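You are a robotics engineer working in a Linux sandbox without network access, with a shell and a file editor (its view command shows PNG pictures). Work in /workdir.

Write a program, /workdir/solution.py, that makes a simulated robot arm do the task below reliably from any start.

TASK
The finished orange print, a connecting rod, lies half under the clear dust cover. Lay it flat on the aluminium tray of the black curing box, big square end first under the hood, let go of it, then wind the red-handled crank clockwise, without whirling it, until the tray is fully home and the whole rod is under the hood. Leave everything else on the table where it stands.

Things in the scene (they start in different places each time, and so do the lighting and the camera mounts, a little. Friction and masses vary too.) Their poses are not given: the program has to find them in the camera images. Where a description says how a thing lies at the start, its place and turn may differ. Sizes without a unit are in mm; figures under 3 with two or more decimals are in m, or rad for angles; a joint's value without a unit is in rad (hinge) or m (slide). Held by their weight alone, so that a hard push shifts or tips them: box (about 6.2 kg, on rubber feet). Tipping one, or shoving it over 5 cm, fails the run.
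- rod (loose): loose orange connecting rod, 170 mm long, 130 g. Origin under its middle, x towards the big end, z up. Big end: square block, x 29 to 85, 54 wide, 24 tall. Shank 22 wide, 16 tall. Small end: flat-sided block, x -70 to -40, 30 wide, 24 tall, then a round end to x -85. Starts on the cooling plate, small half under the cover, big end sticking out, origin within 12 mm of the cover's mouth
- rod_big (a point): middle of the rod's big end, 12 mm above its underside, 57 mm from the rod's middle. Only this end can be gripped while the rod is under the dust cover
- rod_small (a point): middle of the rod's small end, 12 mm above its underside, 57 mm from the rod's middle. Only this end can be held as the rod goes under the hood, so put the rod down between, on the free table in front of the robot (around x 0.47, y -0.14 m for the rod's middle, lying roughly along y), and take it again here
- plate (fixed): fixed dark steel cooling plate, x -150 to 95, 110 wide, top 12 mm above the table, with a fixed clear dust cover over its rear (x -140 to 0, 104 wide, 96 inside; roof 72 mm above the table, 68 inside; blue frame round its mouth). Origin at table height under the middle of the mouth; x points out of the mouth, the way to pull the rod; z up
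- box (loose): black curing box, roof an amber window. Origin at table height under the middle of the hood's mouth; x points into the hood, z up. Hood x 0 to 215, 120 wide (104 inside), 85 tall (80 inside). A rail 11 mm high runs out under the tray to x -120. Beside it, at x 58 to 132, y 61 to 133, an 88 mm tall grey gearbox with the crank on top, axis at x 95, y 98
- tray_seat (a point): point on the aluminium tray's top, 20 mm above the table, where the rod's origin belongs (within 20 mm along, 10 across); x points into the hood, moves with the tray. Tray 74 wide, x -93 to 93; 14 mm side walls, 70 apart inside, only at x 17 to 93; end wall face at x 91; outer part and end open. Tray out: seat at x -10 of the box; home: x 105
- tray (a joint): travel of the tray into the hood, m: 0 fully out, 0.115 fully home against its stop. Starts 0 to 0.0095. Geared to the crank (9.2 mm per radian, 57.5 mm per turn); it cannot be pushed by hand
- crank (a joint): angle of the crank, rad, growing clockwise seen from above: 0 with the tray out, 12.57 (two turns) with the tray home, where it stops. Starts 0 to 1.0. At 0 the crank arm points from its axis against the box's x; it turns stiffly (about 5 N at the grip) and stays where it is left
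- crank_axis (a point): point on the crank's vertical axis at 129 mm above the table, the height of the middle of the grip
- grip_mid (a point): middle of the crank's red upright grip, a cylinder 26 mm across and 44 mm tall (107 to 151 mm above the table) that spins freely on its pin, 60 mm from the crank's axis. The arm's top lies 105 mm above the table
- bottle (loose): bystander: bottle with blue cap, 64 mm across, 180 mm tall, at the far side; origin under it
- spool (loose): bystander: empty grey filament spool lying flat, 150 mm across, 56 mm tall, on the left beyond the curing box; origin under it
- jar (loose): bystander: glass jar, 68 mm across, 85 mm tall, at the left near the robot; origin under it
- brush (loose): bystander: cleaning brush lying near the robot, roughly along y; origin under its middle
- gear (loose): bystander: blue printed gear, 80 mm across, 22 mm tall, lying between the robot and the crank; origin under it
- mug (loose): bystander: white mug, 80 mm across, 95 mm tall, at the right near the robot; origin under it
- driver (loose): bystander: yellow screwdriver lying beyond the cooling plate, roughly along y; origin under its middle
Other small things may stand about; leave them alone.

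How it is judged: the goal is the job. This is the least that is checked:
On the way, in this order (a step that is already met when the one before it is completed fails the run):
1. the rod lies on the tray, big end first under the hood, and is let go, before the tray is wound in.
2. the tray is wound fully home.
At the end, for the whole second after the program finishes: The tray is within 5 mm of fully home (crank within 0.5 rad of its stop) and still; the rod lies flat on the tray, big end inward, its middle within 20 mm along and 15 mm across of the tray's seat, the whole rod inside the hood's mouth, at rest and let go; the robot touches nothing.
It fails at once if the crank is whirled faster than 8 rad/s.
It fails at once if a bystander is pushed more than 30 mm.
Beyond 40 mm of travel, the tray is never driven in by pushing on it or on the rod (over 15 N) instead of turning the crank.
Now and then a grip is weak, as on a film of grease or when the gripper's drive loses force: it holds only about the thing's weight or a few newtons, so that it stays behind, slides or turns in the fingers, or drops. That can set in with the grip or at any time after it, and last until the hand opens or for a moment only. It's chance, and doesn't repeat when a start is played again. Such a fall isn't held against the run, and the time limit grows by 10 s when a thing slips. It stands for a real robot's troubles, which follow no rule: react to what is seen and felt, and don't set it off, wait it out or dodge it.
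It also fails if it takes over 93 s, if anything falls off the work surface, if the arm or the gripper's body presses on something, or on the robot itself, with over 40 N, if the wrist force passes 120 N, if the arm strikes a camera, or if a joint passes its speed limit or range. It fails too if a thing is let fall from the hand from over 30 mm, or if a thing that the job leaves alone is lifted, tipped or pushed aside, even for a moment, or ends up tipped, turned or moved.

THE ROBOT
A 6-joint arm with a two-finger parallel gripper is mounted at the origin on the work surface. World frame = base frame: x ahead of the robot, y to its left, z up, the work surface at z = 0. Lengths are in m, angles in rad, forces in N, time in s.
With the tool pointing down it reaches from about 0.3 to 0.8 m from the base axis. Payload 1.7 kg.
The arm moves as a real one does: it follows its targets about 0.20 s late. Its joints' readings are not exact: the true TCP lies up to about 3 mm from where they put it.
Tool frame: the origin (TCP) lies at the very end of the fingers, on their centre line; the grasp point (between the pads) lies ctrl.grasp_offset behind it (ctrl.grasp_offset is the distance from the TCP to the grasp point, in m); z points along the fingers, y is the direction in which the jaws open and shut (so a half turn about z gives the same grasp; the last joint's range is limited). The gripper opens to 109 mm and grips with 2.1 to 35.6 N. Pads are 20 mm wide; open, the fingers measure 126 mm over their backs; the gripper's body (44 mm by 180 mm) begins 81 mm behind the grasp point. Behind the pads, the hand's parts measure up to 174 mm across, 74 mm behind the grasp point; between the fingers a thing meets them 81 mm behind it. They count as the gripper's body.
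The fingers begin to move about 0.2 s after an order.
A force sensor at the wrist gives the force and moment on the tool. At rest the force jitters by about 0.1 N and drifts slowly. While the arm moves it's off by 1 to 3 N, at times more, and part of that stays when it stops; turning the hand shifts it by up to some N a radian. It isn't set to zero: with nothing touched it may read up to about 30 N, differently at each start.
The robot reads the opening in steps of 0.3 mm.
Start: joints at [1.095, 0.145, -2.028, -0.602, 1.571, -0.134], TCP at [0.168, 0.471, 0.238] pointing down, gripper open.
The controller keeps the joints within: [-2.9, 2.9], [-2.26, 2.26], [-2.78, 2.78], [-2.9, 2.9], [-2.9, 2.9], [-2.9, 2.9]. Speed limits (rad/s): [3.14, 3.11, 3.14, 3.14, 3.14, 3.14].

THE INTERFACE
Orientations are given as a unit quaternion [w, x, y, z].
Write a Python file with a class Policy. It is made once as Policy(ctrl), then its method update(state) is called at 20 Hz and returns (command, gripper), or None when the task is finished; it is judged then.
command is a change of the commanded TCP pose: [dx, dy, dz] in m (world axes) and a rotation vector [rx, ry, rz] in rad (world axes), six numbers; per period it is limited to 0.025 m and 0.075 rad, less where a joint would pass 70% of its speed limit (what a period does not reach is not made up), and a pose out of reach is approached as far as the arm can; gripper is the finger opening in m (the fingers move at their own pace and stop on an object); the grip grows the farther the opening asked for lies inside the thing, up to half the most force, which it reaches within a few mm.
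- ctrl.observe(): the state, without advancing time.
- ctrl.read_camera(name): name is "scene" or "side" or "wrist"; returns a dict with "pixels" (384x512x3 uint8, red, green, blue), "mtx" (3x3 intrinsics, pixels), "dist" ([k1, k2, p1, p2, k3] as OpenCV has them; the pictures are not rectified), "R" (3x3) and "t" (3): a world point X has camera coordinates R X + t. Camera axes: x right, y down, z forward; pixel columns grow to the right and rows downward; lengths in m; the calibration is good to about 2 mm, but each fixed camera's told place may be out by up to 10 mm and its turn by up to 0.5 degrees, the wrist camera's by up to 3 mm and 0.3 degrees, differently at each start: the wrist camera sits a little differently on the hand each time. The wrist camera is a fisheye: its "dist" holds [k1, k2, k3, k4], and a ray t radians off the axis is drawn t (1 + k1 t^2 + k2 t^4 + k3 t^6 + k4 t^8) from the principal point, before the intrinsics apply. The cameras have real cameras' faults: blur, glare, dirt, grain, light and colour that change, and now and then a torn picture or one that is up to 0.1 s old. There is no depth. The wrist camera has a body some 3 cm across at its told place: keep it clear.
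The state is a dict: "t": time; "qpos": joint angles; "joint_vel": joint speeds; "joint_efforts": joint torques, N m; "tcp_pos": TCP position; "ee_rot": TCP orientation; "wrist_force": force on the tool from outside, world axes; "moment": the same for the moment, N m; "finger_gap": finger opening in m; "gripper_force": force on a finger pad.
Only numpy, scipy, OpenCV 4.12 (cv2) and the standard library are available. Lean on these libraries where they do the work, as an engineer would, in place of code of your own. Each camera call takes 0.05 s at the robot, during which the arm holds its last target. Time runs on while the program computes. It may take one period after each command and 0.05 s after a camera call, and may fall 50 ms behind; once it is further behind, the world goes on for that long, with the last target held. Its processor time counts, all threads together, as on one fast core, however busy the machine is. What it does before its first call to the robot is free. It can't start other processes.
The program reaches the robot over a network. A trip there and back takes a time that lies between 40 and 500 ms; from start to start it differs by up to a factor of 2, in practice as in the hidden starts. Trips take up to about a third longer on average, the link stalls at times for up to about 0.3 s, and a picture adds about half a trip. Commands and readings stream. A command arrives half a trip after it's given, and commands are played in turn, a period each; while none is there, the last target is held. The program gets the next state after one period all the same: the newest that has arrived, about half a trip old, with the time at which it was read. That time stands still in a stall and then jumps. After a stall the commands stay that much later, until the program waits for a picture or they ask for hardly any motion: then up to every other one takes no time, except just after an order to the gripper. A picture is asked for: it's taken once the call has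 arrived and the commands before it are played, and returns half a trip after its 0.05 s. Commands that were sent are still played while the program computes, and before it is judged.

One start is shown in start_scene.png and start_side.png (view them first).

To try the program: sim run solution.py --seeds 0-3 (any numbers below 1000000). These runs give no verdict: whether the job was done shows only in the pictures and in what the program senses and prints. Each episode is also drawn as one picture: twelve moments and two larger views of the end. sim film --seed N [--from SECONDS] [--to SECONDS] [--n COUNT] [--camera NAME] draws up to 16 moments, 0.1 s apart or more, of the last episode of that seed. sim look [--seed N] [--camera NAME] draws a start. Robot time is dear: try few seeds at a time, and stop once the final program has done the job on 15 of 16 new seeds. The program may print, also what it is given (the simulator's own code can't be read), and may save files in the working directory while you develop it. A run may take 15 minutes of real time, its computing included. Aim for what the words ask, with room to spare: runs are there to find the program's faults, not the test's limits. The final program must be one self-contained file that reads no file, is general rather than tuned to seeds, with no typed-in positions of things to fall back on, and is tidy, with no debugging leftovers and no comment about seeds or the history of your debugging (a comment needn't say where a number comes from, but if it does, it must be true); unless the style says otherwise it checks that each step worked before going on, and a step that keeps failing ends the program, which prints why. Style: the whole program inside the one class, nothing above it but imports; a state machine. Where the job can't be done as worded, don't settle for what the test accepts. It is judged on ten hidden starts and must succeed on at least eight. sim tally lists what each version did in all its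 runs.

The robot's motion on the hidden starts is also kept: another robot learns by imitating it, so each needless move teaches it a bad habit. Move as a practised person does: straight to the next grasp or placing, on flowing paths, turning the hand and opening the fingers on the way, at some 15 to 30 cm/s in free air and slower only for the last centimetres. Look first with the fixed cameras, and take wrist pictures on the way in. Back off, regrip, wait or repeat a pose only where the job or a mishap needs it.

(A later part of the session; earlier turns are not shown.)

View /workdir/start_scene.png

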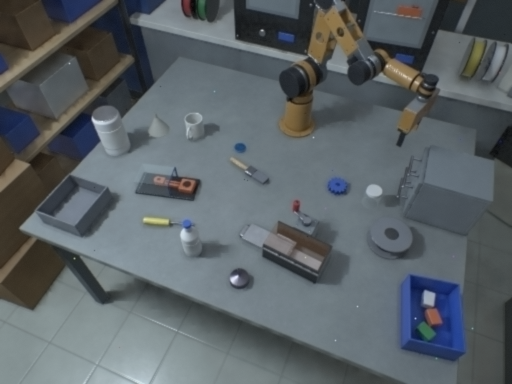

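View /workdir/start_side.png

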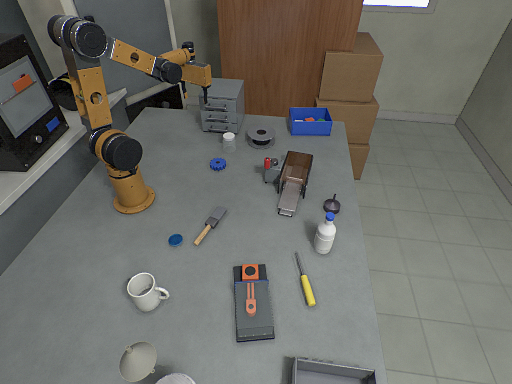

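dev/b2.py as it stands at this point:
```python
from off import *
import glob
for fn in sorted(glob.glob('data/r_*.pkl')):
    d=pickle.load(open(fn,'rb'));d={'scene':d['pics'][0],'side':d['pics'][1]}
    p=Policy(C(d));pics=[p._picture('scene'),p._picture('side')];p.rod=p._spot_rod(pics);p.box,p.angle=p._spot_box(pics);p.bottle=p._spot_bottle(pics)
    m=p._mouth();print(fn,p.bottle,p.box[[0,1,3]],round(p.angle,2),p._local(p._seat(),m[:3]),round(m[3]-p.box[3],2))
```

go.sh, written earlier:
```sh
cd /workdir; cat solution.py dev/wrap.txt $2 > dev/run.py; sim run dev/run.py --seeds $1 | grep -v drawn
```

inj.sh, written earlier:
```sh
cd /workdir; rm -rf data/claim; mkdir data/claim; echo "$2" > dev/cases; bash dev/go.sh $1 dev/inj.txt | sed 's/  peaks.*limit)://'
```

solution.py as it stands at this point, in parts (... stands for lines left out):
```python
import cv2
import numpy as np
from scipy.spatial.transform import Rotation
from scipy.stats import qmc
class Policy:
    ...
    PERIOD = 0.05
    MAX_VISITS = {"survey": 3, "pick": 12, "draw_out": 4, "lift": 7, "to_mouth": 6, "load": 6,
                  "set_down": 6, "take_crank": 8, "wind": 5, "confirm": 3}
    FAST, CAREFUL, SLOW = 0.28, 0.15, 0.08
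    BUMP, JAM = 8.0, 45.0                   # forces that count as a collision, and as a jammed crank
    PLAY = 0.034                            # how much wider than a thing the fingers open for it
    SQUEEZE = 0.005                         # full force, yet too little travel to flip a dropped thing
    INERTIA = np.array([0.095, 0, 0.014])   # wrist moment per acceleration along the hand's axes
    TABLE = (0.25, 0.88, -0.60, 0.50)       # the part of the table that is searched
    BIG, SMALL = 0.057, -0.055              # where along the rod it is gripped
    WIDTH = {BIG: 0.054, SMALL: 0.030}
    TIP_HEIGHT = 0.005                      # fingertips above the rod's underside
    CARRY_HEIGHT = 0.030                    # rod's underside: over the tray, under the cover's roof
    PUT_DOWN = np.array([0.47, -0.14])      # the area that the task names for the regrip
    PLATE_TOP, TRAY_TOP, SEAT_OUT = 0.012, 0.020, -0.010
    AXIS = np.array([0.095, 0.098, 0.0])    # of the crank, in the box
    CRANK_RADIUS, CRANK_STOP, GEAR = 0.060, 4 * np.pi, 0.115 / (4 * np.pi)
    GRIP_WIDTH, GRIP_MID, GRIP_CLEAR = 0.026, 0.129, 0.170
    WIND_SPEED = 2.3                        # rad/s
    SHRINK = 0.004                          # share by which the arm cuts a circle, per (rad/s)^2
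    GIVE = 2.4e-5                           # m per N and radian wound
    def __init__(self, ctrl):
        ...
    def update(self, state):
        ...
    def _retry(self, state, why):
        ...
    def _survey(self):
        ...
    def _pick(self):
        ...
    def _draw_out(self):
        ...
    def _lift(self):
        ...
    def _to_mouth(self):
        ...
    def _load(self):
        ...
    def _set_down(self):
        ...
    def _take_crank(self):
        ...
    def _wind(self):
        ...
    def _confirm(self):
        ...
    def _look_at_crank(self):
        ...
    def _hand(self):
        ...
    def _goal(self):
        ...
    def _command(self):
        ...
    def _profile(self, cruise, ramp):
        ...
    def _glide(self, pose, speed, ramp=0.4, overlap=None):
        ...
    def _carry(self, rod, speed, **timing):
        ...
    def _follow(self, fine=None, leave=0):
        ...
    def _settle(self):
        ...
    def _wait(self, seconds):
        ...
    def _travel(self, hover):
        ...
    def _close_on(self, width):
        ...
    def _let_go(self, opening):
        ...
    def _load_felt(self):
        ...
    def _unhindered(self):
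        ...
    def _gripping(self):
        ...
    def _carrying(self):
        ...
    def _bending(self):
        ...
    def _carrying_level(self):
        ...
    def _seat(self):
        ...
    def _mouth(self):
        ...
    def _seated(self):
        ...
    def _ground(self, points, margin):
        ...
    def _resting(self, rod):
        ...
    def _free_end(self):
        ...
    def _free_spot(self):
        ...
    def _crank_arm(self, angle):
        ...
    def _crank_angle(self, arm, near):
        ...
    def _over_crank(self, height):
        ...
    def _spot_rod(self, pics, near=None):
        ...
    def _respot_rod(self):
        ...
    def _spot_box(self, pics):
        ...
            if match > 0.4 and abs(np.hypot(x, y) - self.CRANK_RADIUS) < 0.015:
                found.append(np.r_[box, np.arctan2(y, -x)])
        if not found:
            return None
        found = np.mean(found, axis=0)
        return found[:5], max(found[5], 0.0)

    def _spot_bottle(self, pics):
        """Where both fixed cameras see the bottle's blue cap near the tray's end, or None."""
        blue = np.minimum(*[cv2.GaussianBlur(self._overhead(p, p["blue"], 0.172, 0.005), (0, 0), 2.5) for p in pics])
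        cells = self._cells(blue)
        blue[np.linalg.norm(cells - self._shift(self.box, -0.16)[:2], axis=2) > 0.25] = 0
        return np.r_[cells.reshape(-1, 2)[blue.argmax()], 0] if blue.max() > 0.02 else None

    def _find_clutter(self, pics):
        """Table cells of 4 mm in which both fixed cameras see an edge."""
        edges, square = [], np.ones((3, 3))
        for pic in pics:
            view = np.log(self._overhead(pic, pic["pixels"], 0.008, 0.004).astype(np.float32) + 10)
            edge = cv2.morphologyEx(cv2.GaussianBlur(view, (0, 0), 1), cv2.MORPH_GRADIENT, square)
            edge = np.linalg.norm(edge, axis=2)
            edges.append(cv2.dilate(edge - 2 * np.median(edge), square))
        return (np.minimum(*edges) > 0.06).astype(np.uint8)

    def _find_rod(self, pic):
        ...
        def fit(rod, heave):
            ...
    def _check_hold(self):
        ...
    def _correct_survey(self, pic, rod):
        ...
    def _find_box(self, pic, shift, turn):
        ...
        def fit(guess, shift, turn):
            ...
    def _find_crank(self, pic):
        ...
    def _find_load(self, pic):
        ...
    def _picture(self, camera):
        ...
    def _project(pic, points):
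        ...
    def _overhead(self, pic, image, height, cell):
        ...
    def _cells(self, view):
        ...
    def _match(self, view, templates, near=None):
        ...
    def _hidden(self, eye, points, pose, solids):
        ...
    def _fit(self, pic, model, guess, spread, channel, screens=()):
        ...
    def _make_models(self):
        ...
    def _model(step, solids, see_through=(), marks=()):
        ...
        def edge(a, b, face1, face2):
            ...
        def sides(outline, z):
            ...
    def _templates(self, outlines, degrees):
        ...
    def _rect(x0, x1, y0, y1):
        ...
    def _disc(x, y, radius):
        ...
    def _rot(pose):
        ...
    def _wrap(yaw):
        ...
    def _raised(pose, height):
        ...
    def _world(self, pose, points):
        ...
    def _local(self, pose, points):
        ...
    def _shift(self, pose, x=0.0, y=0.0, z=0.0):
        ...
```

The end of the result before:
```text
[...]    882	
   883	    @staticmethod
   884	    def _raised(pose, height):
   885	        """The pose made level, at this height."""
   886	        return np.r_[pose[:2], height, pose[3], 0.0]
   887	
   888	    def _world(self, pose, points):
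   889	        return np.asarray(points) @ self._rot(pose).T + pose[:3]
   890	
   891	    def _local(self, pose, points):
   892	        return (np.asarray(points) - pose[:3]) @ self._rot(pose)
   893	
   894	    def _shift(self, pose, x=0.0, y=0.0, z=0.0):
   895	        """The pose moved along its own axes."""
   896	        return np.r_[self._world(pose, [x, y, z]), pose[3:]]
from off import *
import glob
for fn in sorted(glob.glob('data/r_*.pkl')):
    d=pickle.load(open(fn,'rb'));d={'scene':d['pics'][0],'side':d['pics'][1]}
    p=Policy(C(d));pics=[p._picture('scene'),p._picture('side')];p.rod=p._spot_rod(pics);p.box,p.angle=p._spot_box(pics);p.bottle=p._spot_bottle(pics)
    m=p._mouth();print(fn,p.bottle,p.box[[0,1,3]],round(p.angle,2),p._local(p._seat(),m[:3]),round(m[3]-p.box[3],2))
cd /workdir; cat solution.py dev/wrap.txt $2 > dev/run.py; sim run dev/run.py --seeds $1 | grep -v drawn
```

```bash
cd /workdir && python3 - <<'E'
s=open('solution.py').read()
old=s[s.index('    def _spot_bottle'):s.index('    def _find_clutter')]
new='''    def _spot_bottle(self, pics):
        """Where both fixed cameras see the bottle's blue cap on the far side of the tray, or None."""
        blue = np.minimum(*[cv2.GaussianBlur(self._overhead(p, p["blue"], 0.172, 0.005), (0, 0), 2.5) for p in pics])
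        cells = np.pad(self._cells(blue).reshape(-1, 2), ((0, 0), (0, 1)))
        x, y, _ = self._local(self.box, cells).T
        blue = blue.ravel() * ((x > -0.45) & (x < 0) & (y < -0.07))
        return cells[blue.argmax()] if blue.max() > 0.025 else None

'''
open('solution.py','w').write(s.replace(old,new))
E
cd dev && cp -n b2.py b2.bak; cd .. && PYTHONPATH=dev python3 dev/b2.py
```

```text
Traceback (most recent call last):
  File "/workdir/dev/b2.py", line 1, in <module>
    from off import *
  File "/workdir/dev/off.py", line 2, in <module>
    from u import *
  File "/workdir/dev/u.py", line 1, in <module>
    import pickle,cv2,numpy as np
ModuleNotFoundError: No module named 'cv2'
```

```bash
cd /workdir && which -a python3 python; cat dev/inj.sh; head -5 dev/off.py; ls dev; sim --help | head -40; ls /opt /usr/local/bin
```

```text
/bin/python3
/bin/python
cd /workdir; rm -rf data/claim; mkdir data/claim; echo "$2" > dev/cases; bash dev/go.sh $1 dev/inj.txt | sed 's/  peaks.*limit)://'
import sys,time; sys.path[:0]=['dev','.']
from u import *
from solution import Policy
np.set_printoptions(suppress=True,linewidth=200,precision=3)
class C:
b2.bak
b2.py
bottle.py
c2.txt
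c3.txt
cal.py
cases
coarse.py
crank.txt
ed.py
fits.py
fly.py
fp.py
go.sh
grab.py
hub.py
inj.sh
inj.txt
mc.py
mom.py
mom2.py
mom3.py
off.py
plot.py
run.py
show.py
sum.py
t6.py
tv.py
tv2.py
u.py
vis.py
w2.py
wind.py
wrap.txt
ws.py
usage: sim [-h] {run,look,film,tally} ...

positional arguments:
  {run,look,film,tally}

options:
  -h, --help            show this help message and exit
/opt:
app
gl
rq
si
tools
workcell
ls: cannot access '/usr/local/bin': No such file or directory
```

```bash
cd /workdir && cat dev/wrap.txt dev/inj.txt; cat > dev/ang.txt <<'E'

_m0 = Policy._mouth
def _m1(self):
    seat = self._seat()
    if self._local(seat, self.rod[:3])[0] > -0.08: return _m0(self)
    return self._shift(self._shift(seat, 0.085 - 0.08) + [0, 0, 0, -0.2, 0], -0.085)
Policy._mouth = _m1
E
bash dev/go.sh 22 dev/ang.txt
```

```text


import pickle, os, time
np.set_printoptions(suppress=True, linewidth=200, precision=4)
Base = Policy
class Policy(Base):
    INJECT = None
    def __init__(s, c):
        super().__init__(c); s.log=[]; s.pics=[]; s.last=None; s.fits=[]; s.msgs=[]; s.inj=0; s.t0=0
    def _picture(s, n):
        p=super()._picture(n); s.pics.append({**{k:p[k] for k in ('pixels','R','t','mtx','dist')},'name':n,'tag':s.state,'time':s.now['t'],'hand':p.get('hand'),'gap':s.now['finger_gap']}); return p
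    def _fit(s, pic, m, g, *a):
        r=super()._fit(pic,m,g,*a); n=([k for k,v in vars(s).items() if v is m]+['box'])[0]
        s.fits.append((len(s.pics)-1,s.state,s.now['t'],n,g.copy(),r[0].copy(),r[1])); return r
    def update(s, st):
        r=super().update(st)
        if s.state!=s.last: s.msgs.append(f"{s.state}@{st['t']:.1f}"); s.last=s.state; s.t0=st['t']
        if r is not None and s.INJECT: r=s.INJECT(st,r)
        s.log.append(dict(st,cmd=s.target.copy(),grip=s.opening,state=s.state,angle=s.angle,box=s.box))
        if r is None:
            print(' '.join(s.msgs)); print('angle-stop',round(s.angle-4*np.pi,3),'rod-seat',s._local(s._seat(),s.rod[:3]),'aim',round(s.aim,4))
            f=f'/workdir/data/r_{s.pics[0]["t"][0]*1e4%1e4:04.0f}.pkl'; print(f)
            pickle.dump(dict(log=s.log,pics=s.pics,fits=s.fits,mount=s.mount,plate=s.plate,box=s.box),open(f,'wb'))
        return r
    def INJECT(s,st,r):
        if not hasattr(s,'case'):
            cases=eval(open('/workdir/dev/cases').read())
            for i,c in enumerate(cases):
                try: os.mkdir(f'/workdir/data/claim/{i}'); s.case=c; break
                except FileExistsError: pass
            print('CASE',s.case)
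        state,t,dur,o=s.case
        if s.inj==0 and s.state==state and st['t']-s.t0>=t: s.inj=1; s.ti=st['t']; s.o0=s.opening
        if s.inj==1:
            if st['t']-s.ti>dur or s.opening>s.o0: s.inj=2
            else: return r[0],o
        return r
seed 22: ran (26.95 s)
  peaks (forces smoothed over 0.04 s; joint_speed as a share of its limit): {'wrist_N': 23.49, 'joint_speed': 0.29}
  printed:
    Done: the rod is under the hood and the tray is home.
    survey@0.0 pick@0.4 draw_out@6.0 pick@8.7 lift@11.0 to_mouth@11.6 load@13.4 take_crank@15.2 wind@17.9 confirm@24.6 done@25.5
    angle-stop -0.0 rod-seat [-0.0009 -0.0011  0.    ] aim -0.001
    /workdir/data/r_1579.pkl
1 run
```

```bash
cd /workdir && awk 'length>120{print FILENAME": "FNR": "length}' solution.py; grep -n -i -E "seed|debug|pickle|open\(" solution.py; sed -n 664,678p solution.py; md5sum solution.py; sim run solution.py --seeds 100-103
```

```text

    def _find_load(self, pic):
        """Whether the rod is seen on its seat. Once the winding has begun, the rod's place also
        tells the crank's whole turns."""
        self.rod = self._seat()
        rod = self._find_rod(pic)
        if rod is None:
            return False
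        self.rod = rod
        if self.visits["wind"]:
            turns = round(self._local(self._seat(), rod[:3])[0] / (2 * np.pi * self.GEAR))
            self.angle += 2 * np.pi * turns
        return self._seated()

    # ------------------------------------------------------------------ pictures
5119fb6b17a782bf11e8fbc4a436455f  solution.py
seed 100: ran (26.11 s, 0.06 s of it while the program computed)
  peaks (forces smoothed over 0.04 s; joint_speed as a share of its limit): {'wrist_N': 31.25, 'joint_speed': 0.3}
  printed:
    Done: the rod is under the hood and the tray is home.
seed 101: ran (31.82 s, 0.14 s of it while the program computed)
  peaks (forces smoothed over 0.04 s; joint_speed as a share of its limit): {'wrist_N': 27.38, 'joint_speed': 0.29}
  printed:
    11.9 s: the rod slipped or caught on its way to the tray
    12.3 s: the rod has slid or turned in the fingers
    Done: the rod is under the hood and the tray is home.
seed 102: ran (26.8 s, 0.08 s of it while the program computed)
  peaks (forces smoothed over 0.04 s; joint_speed as a share of its limit): {'wrist_N': 25.47, 'joint_speed': 0.29}
  printed:
    Done: the rod is under the hood and the tray is home.
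seed 103: ran (26.51 s, 0.06 s of it while the program computed)
  peaks (forces smoothed over 0.04 s; joint_speed as a share of its limit): {'wrist_N': 34.26, 'joint_speed': 0.28}
  printed:
    Done: the rod is under the hood and the tray is home.
seed 100 drawn, picture: /workdir/pics/film_60_100.png
seed 101 drawn, picture: /workdir/pics/film_60_101.png
seed 102 drawn, picture: /workdir/pics/film_60_102.png
seed 103 drawn, picture: /workdir/pics/film_60_103.png
4 run
```

View /workdir/pics/film_60_100.png

View /workdir/pics/film_60_101.png

View /workdir/pics/film_60_102.png

View /workdir/pics/film_60_103.png

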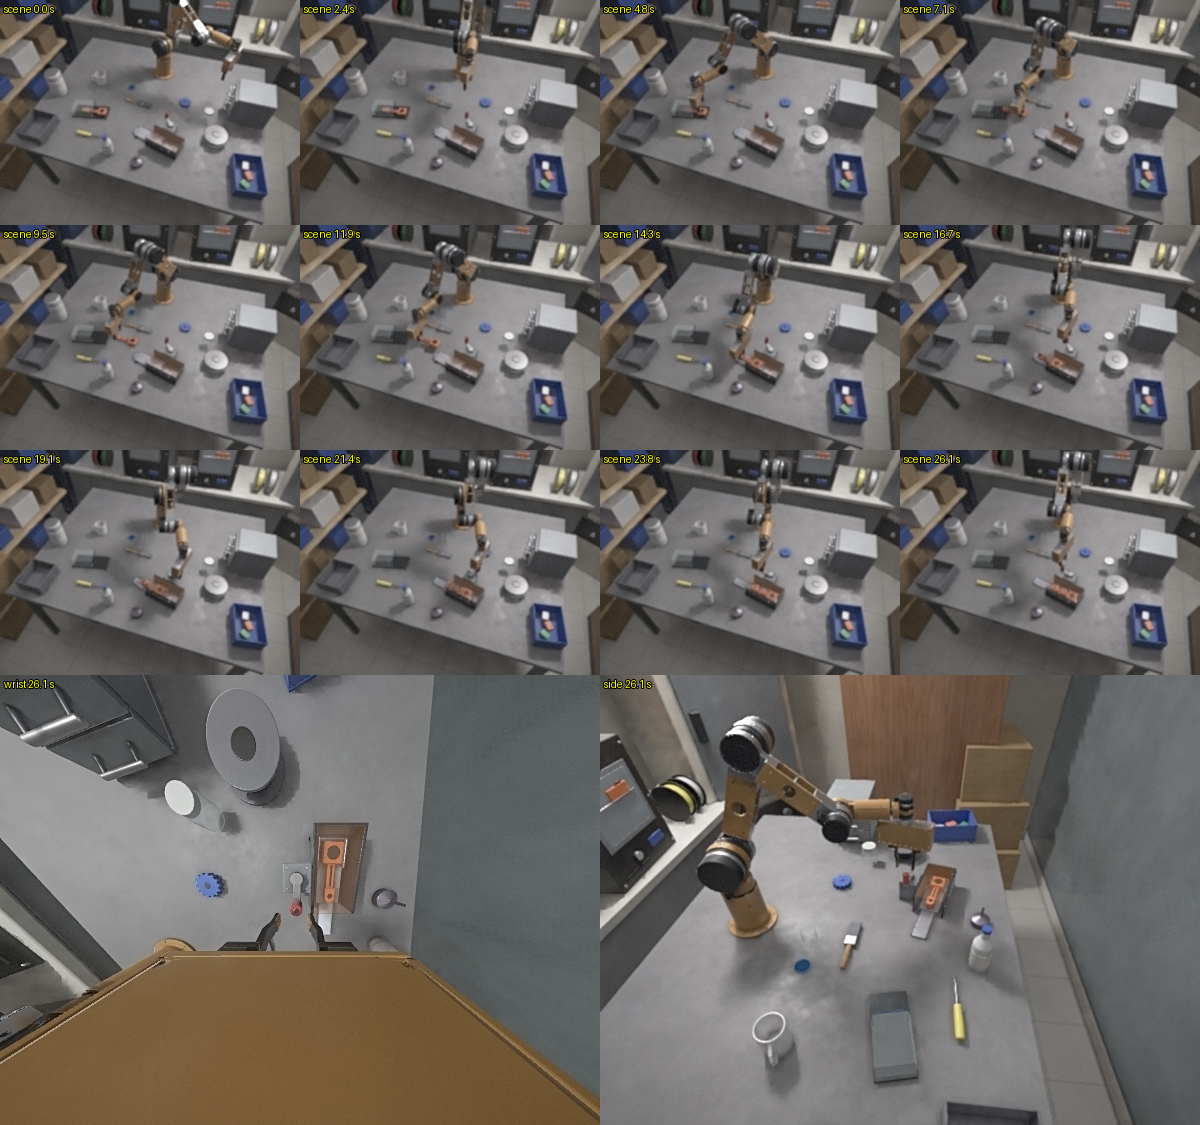

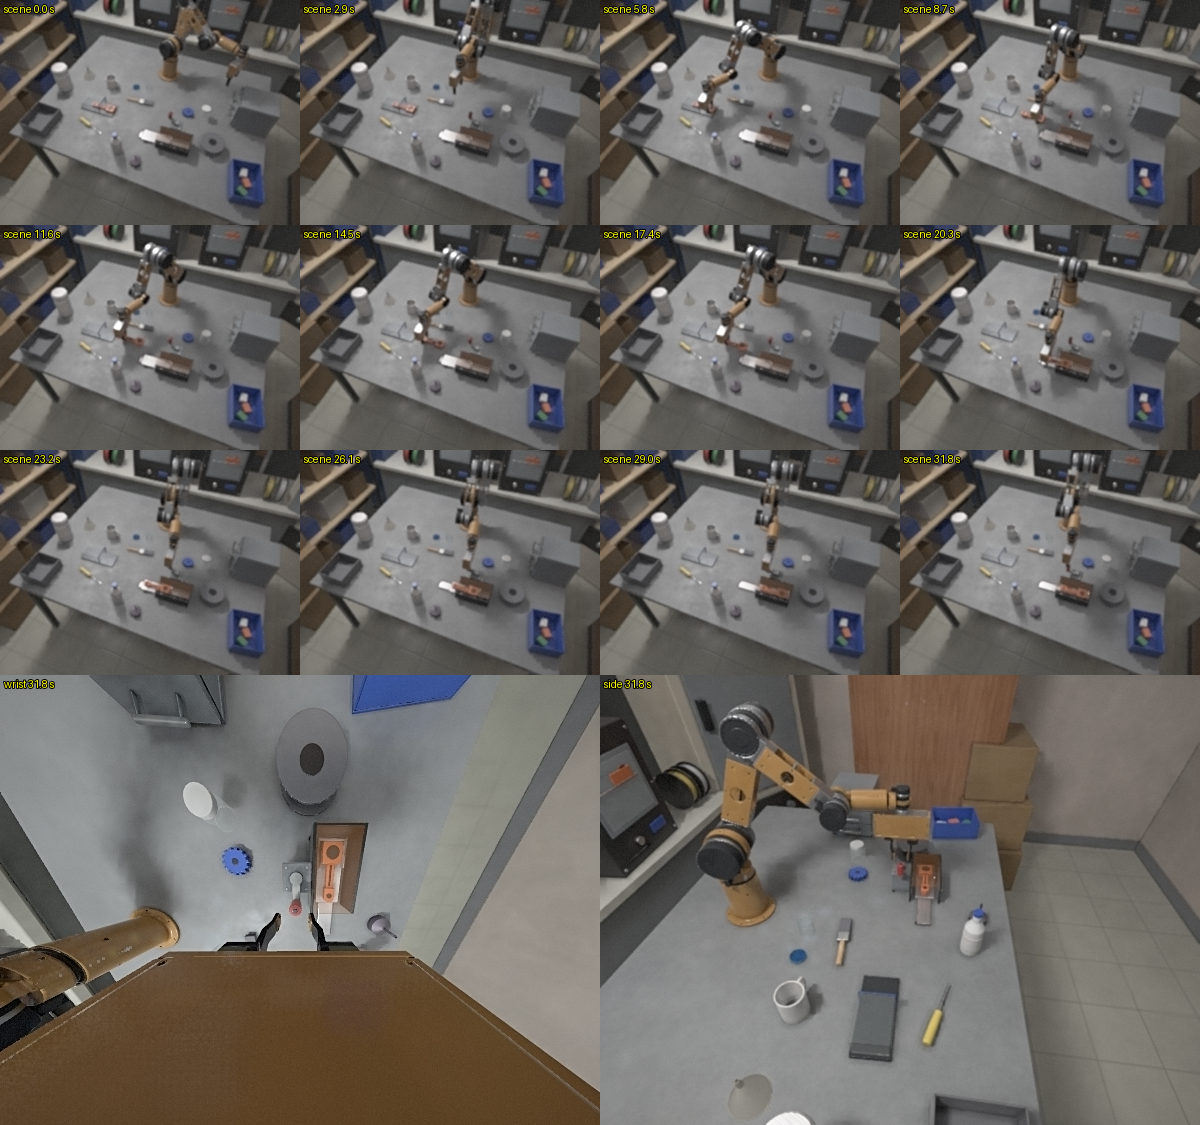

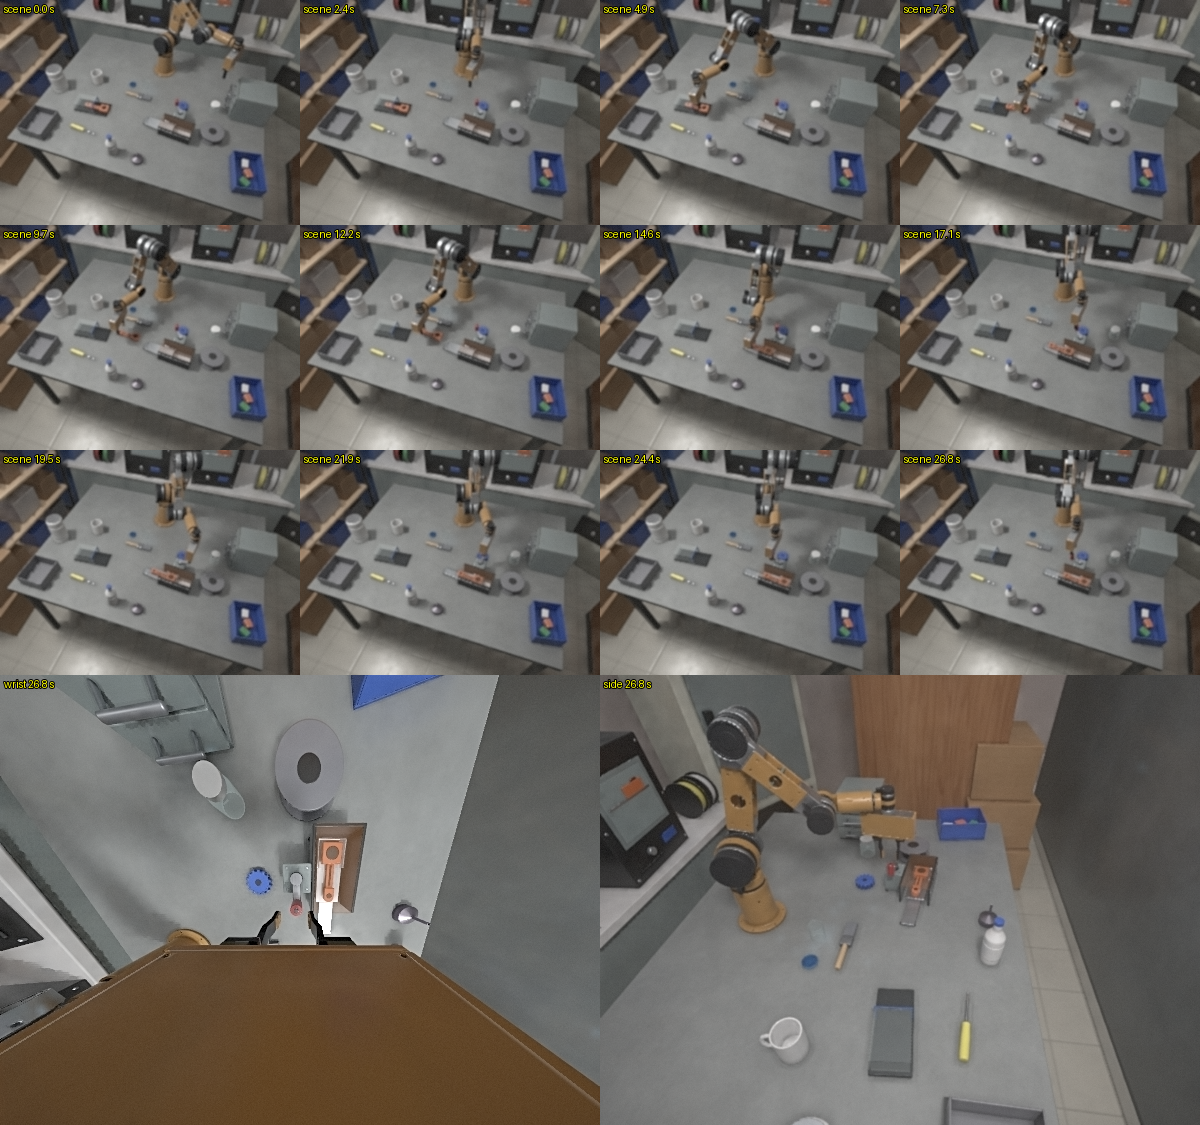

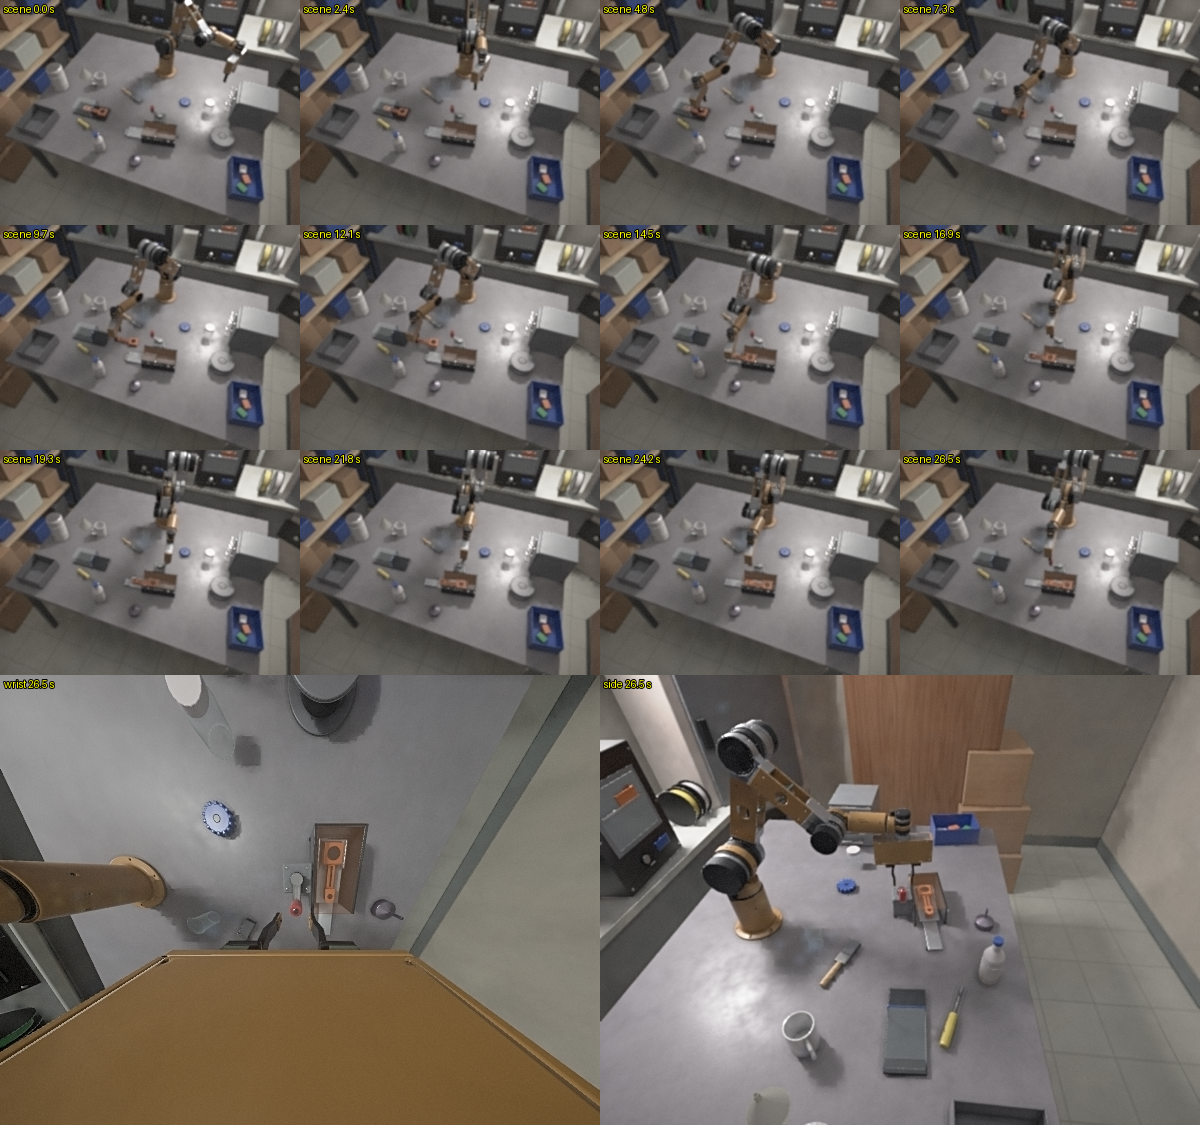

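```bash
cd /workdir && sim run solution.py --seeds 104-107
```

```text
seed 104: ran (2.81 s, 0.12 s of it while the program computed)
  peaks (forces smoothed over 0.04 s; joint_speed as a share of its limit): {'wrist_N': 0.02, 'joint_speed': 0.0}
  printed:
    0.4 s: the fixed cameras do not show rod, box and crank
    0.9 s: the fixed cameras do not show rod, box and crank
    1.4 s: the fixed cameras do not show rod, box and crank
    Giving up: the fixed cameras do not show rod, box and crank.
seed 105: ran (27.17 s, 0.07 s of it while the program computed)
  peaks (forces smoothed over 0.04 s; joint_speed as a share of its limit): {'wrist_N': 20.93, 'joint_speed': 0.29}
  printed:
    Done: the rod is under the hood and the tray is home.
seed 106: ran (26.9 s, 0.09 s of it while the program computed)
  peaks (forces smoothed over 0.04 s; joint_speed as a share of its limit): {'wrist_N': 28.48, 'joint_speed': 0.26}
  printed:
    Done: the rod is under the hood and the tray is home.
seed 107: ran (31.59 s, 0.14 s of it while the program computed)
  peaks (forces smoothed over 0.04 s; joint_speed as a share of its limit): {'wrist_N': 21.72, 'joint_speed': 0.31}
  printed:
    11.8 s: the rod has slid or turned in the fingers
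    Done: the rod is under the hood and the tray is home.
seed 104 drawn, picture: /workdir/pics/film_64_104.png
seed 105 drawn, picture: /workdir/pics/film_64_105.png
seed 106 drawn, picture: /workdir/pics/film_64_106.png
seed 107 drawn, picture: /workdir/pics/film_64_107.png
4 run
```

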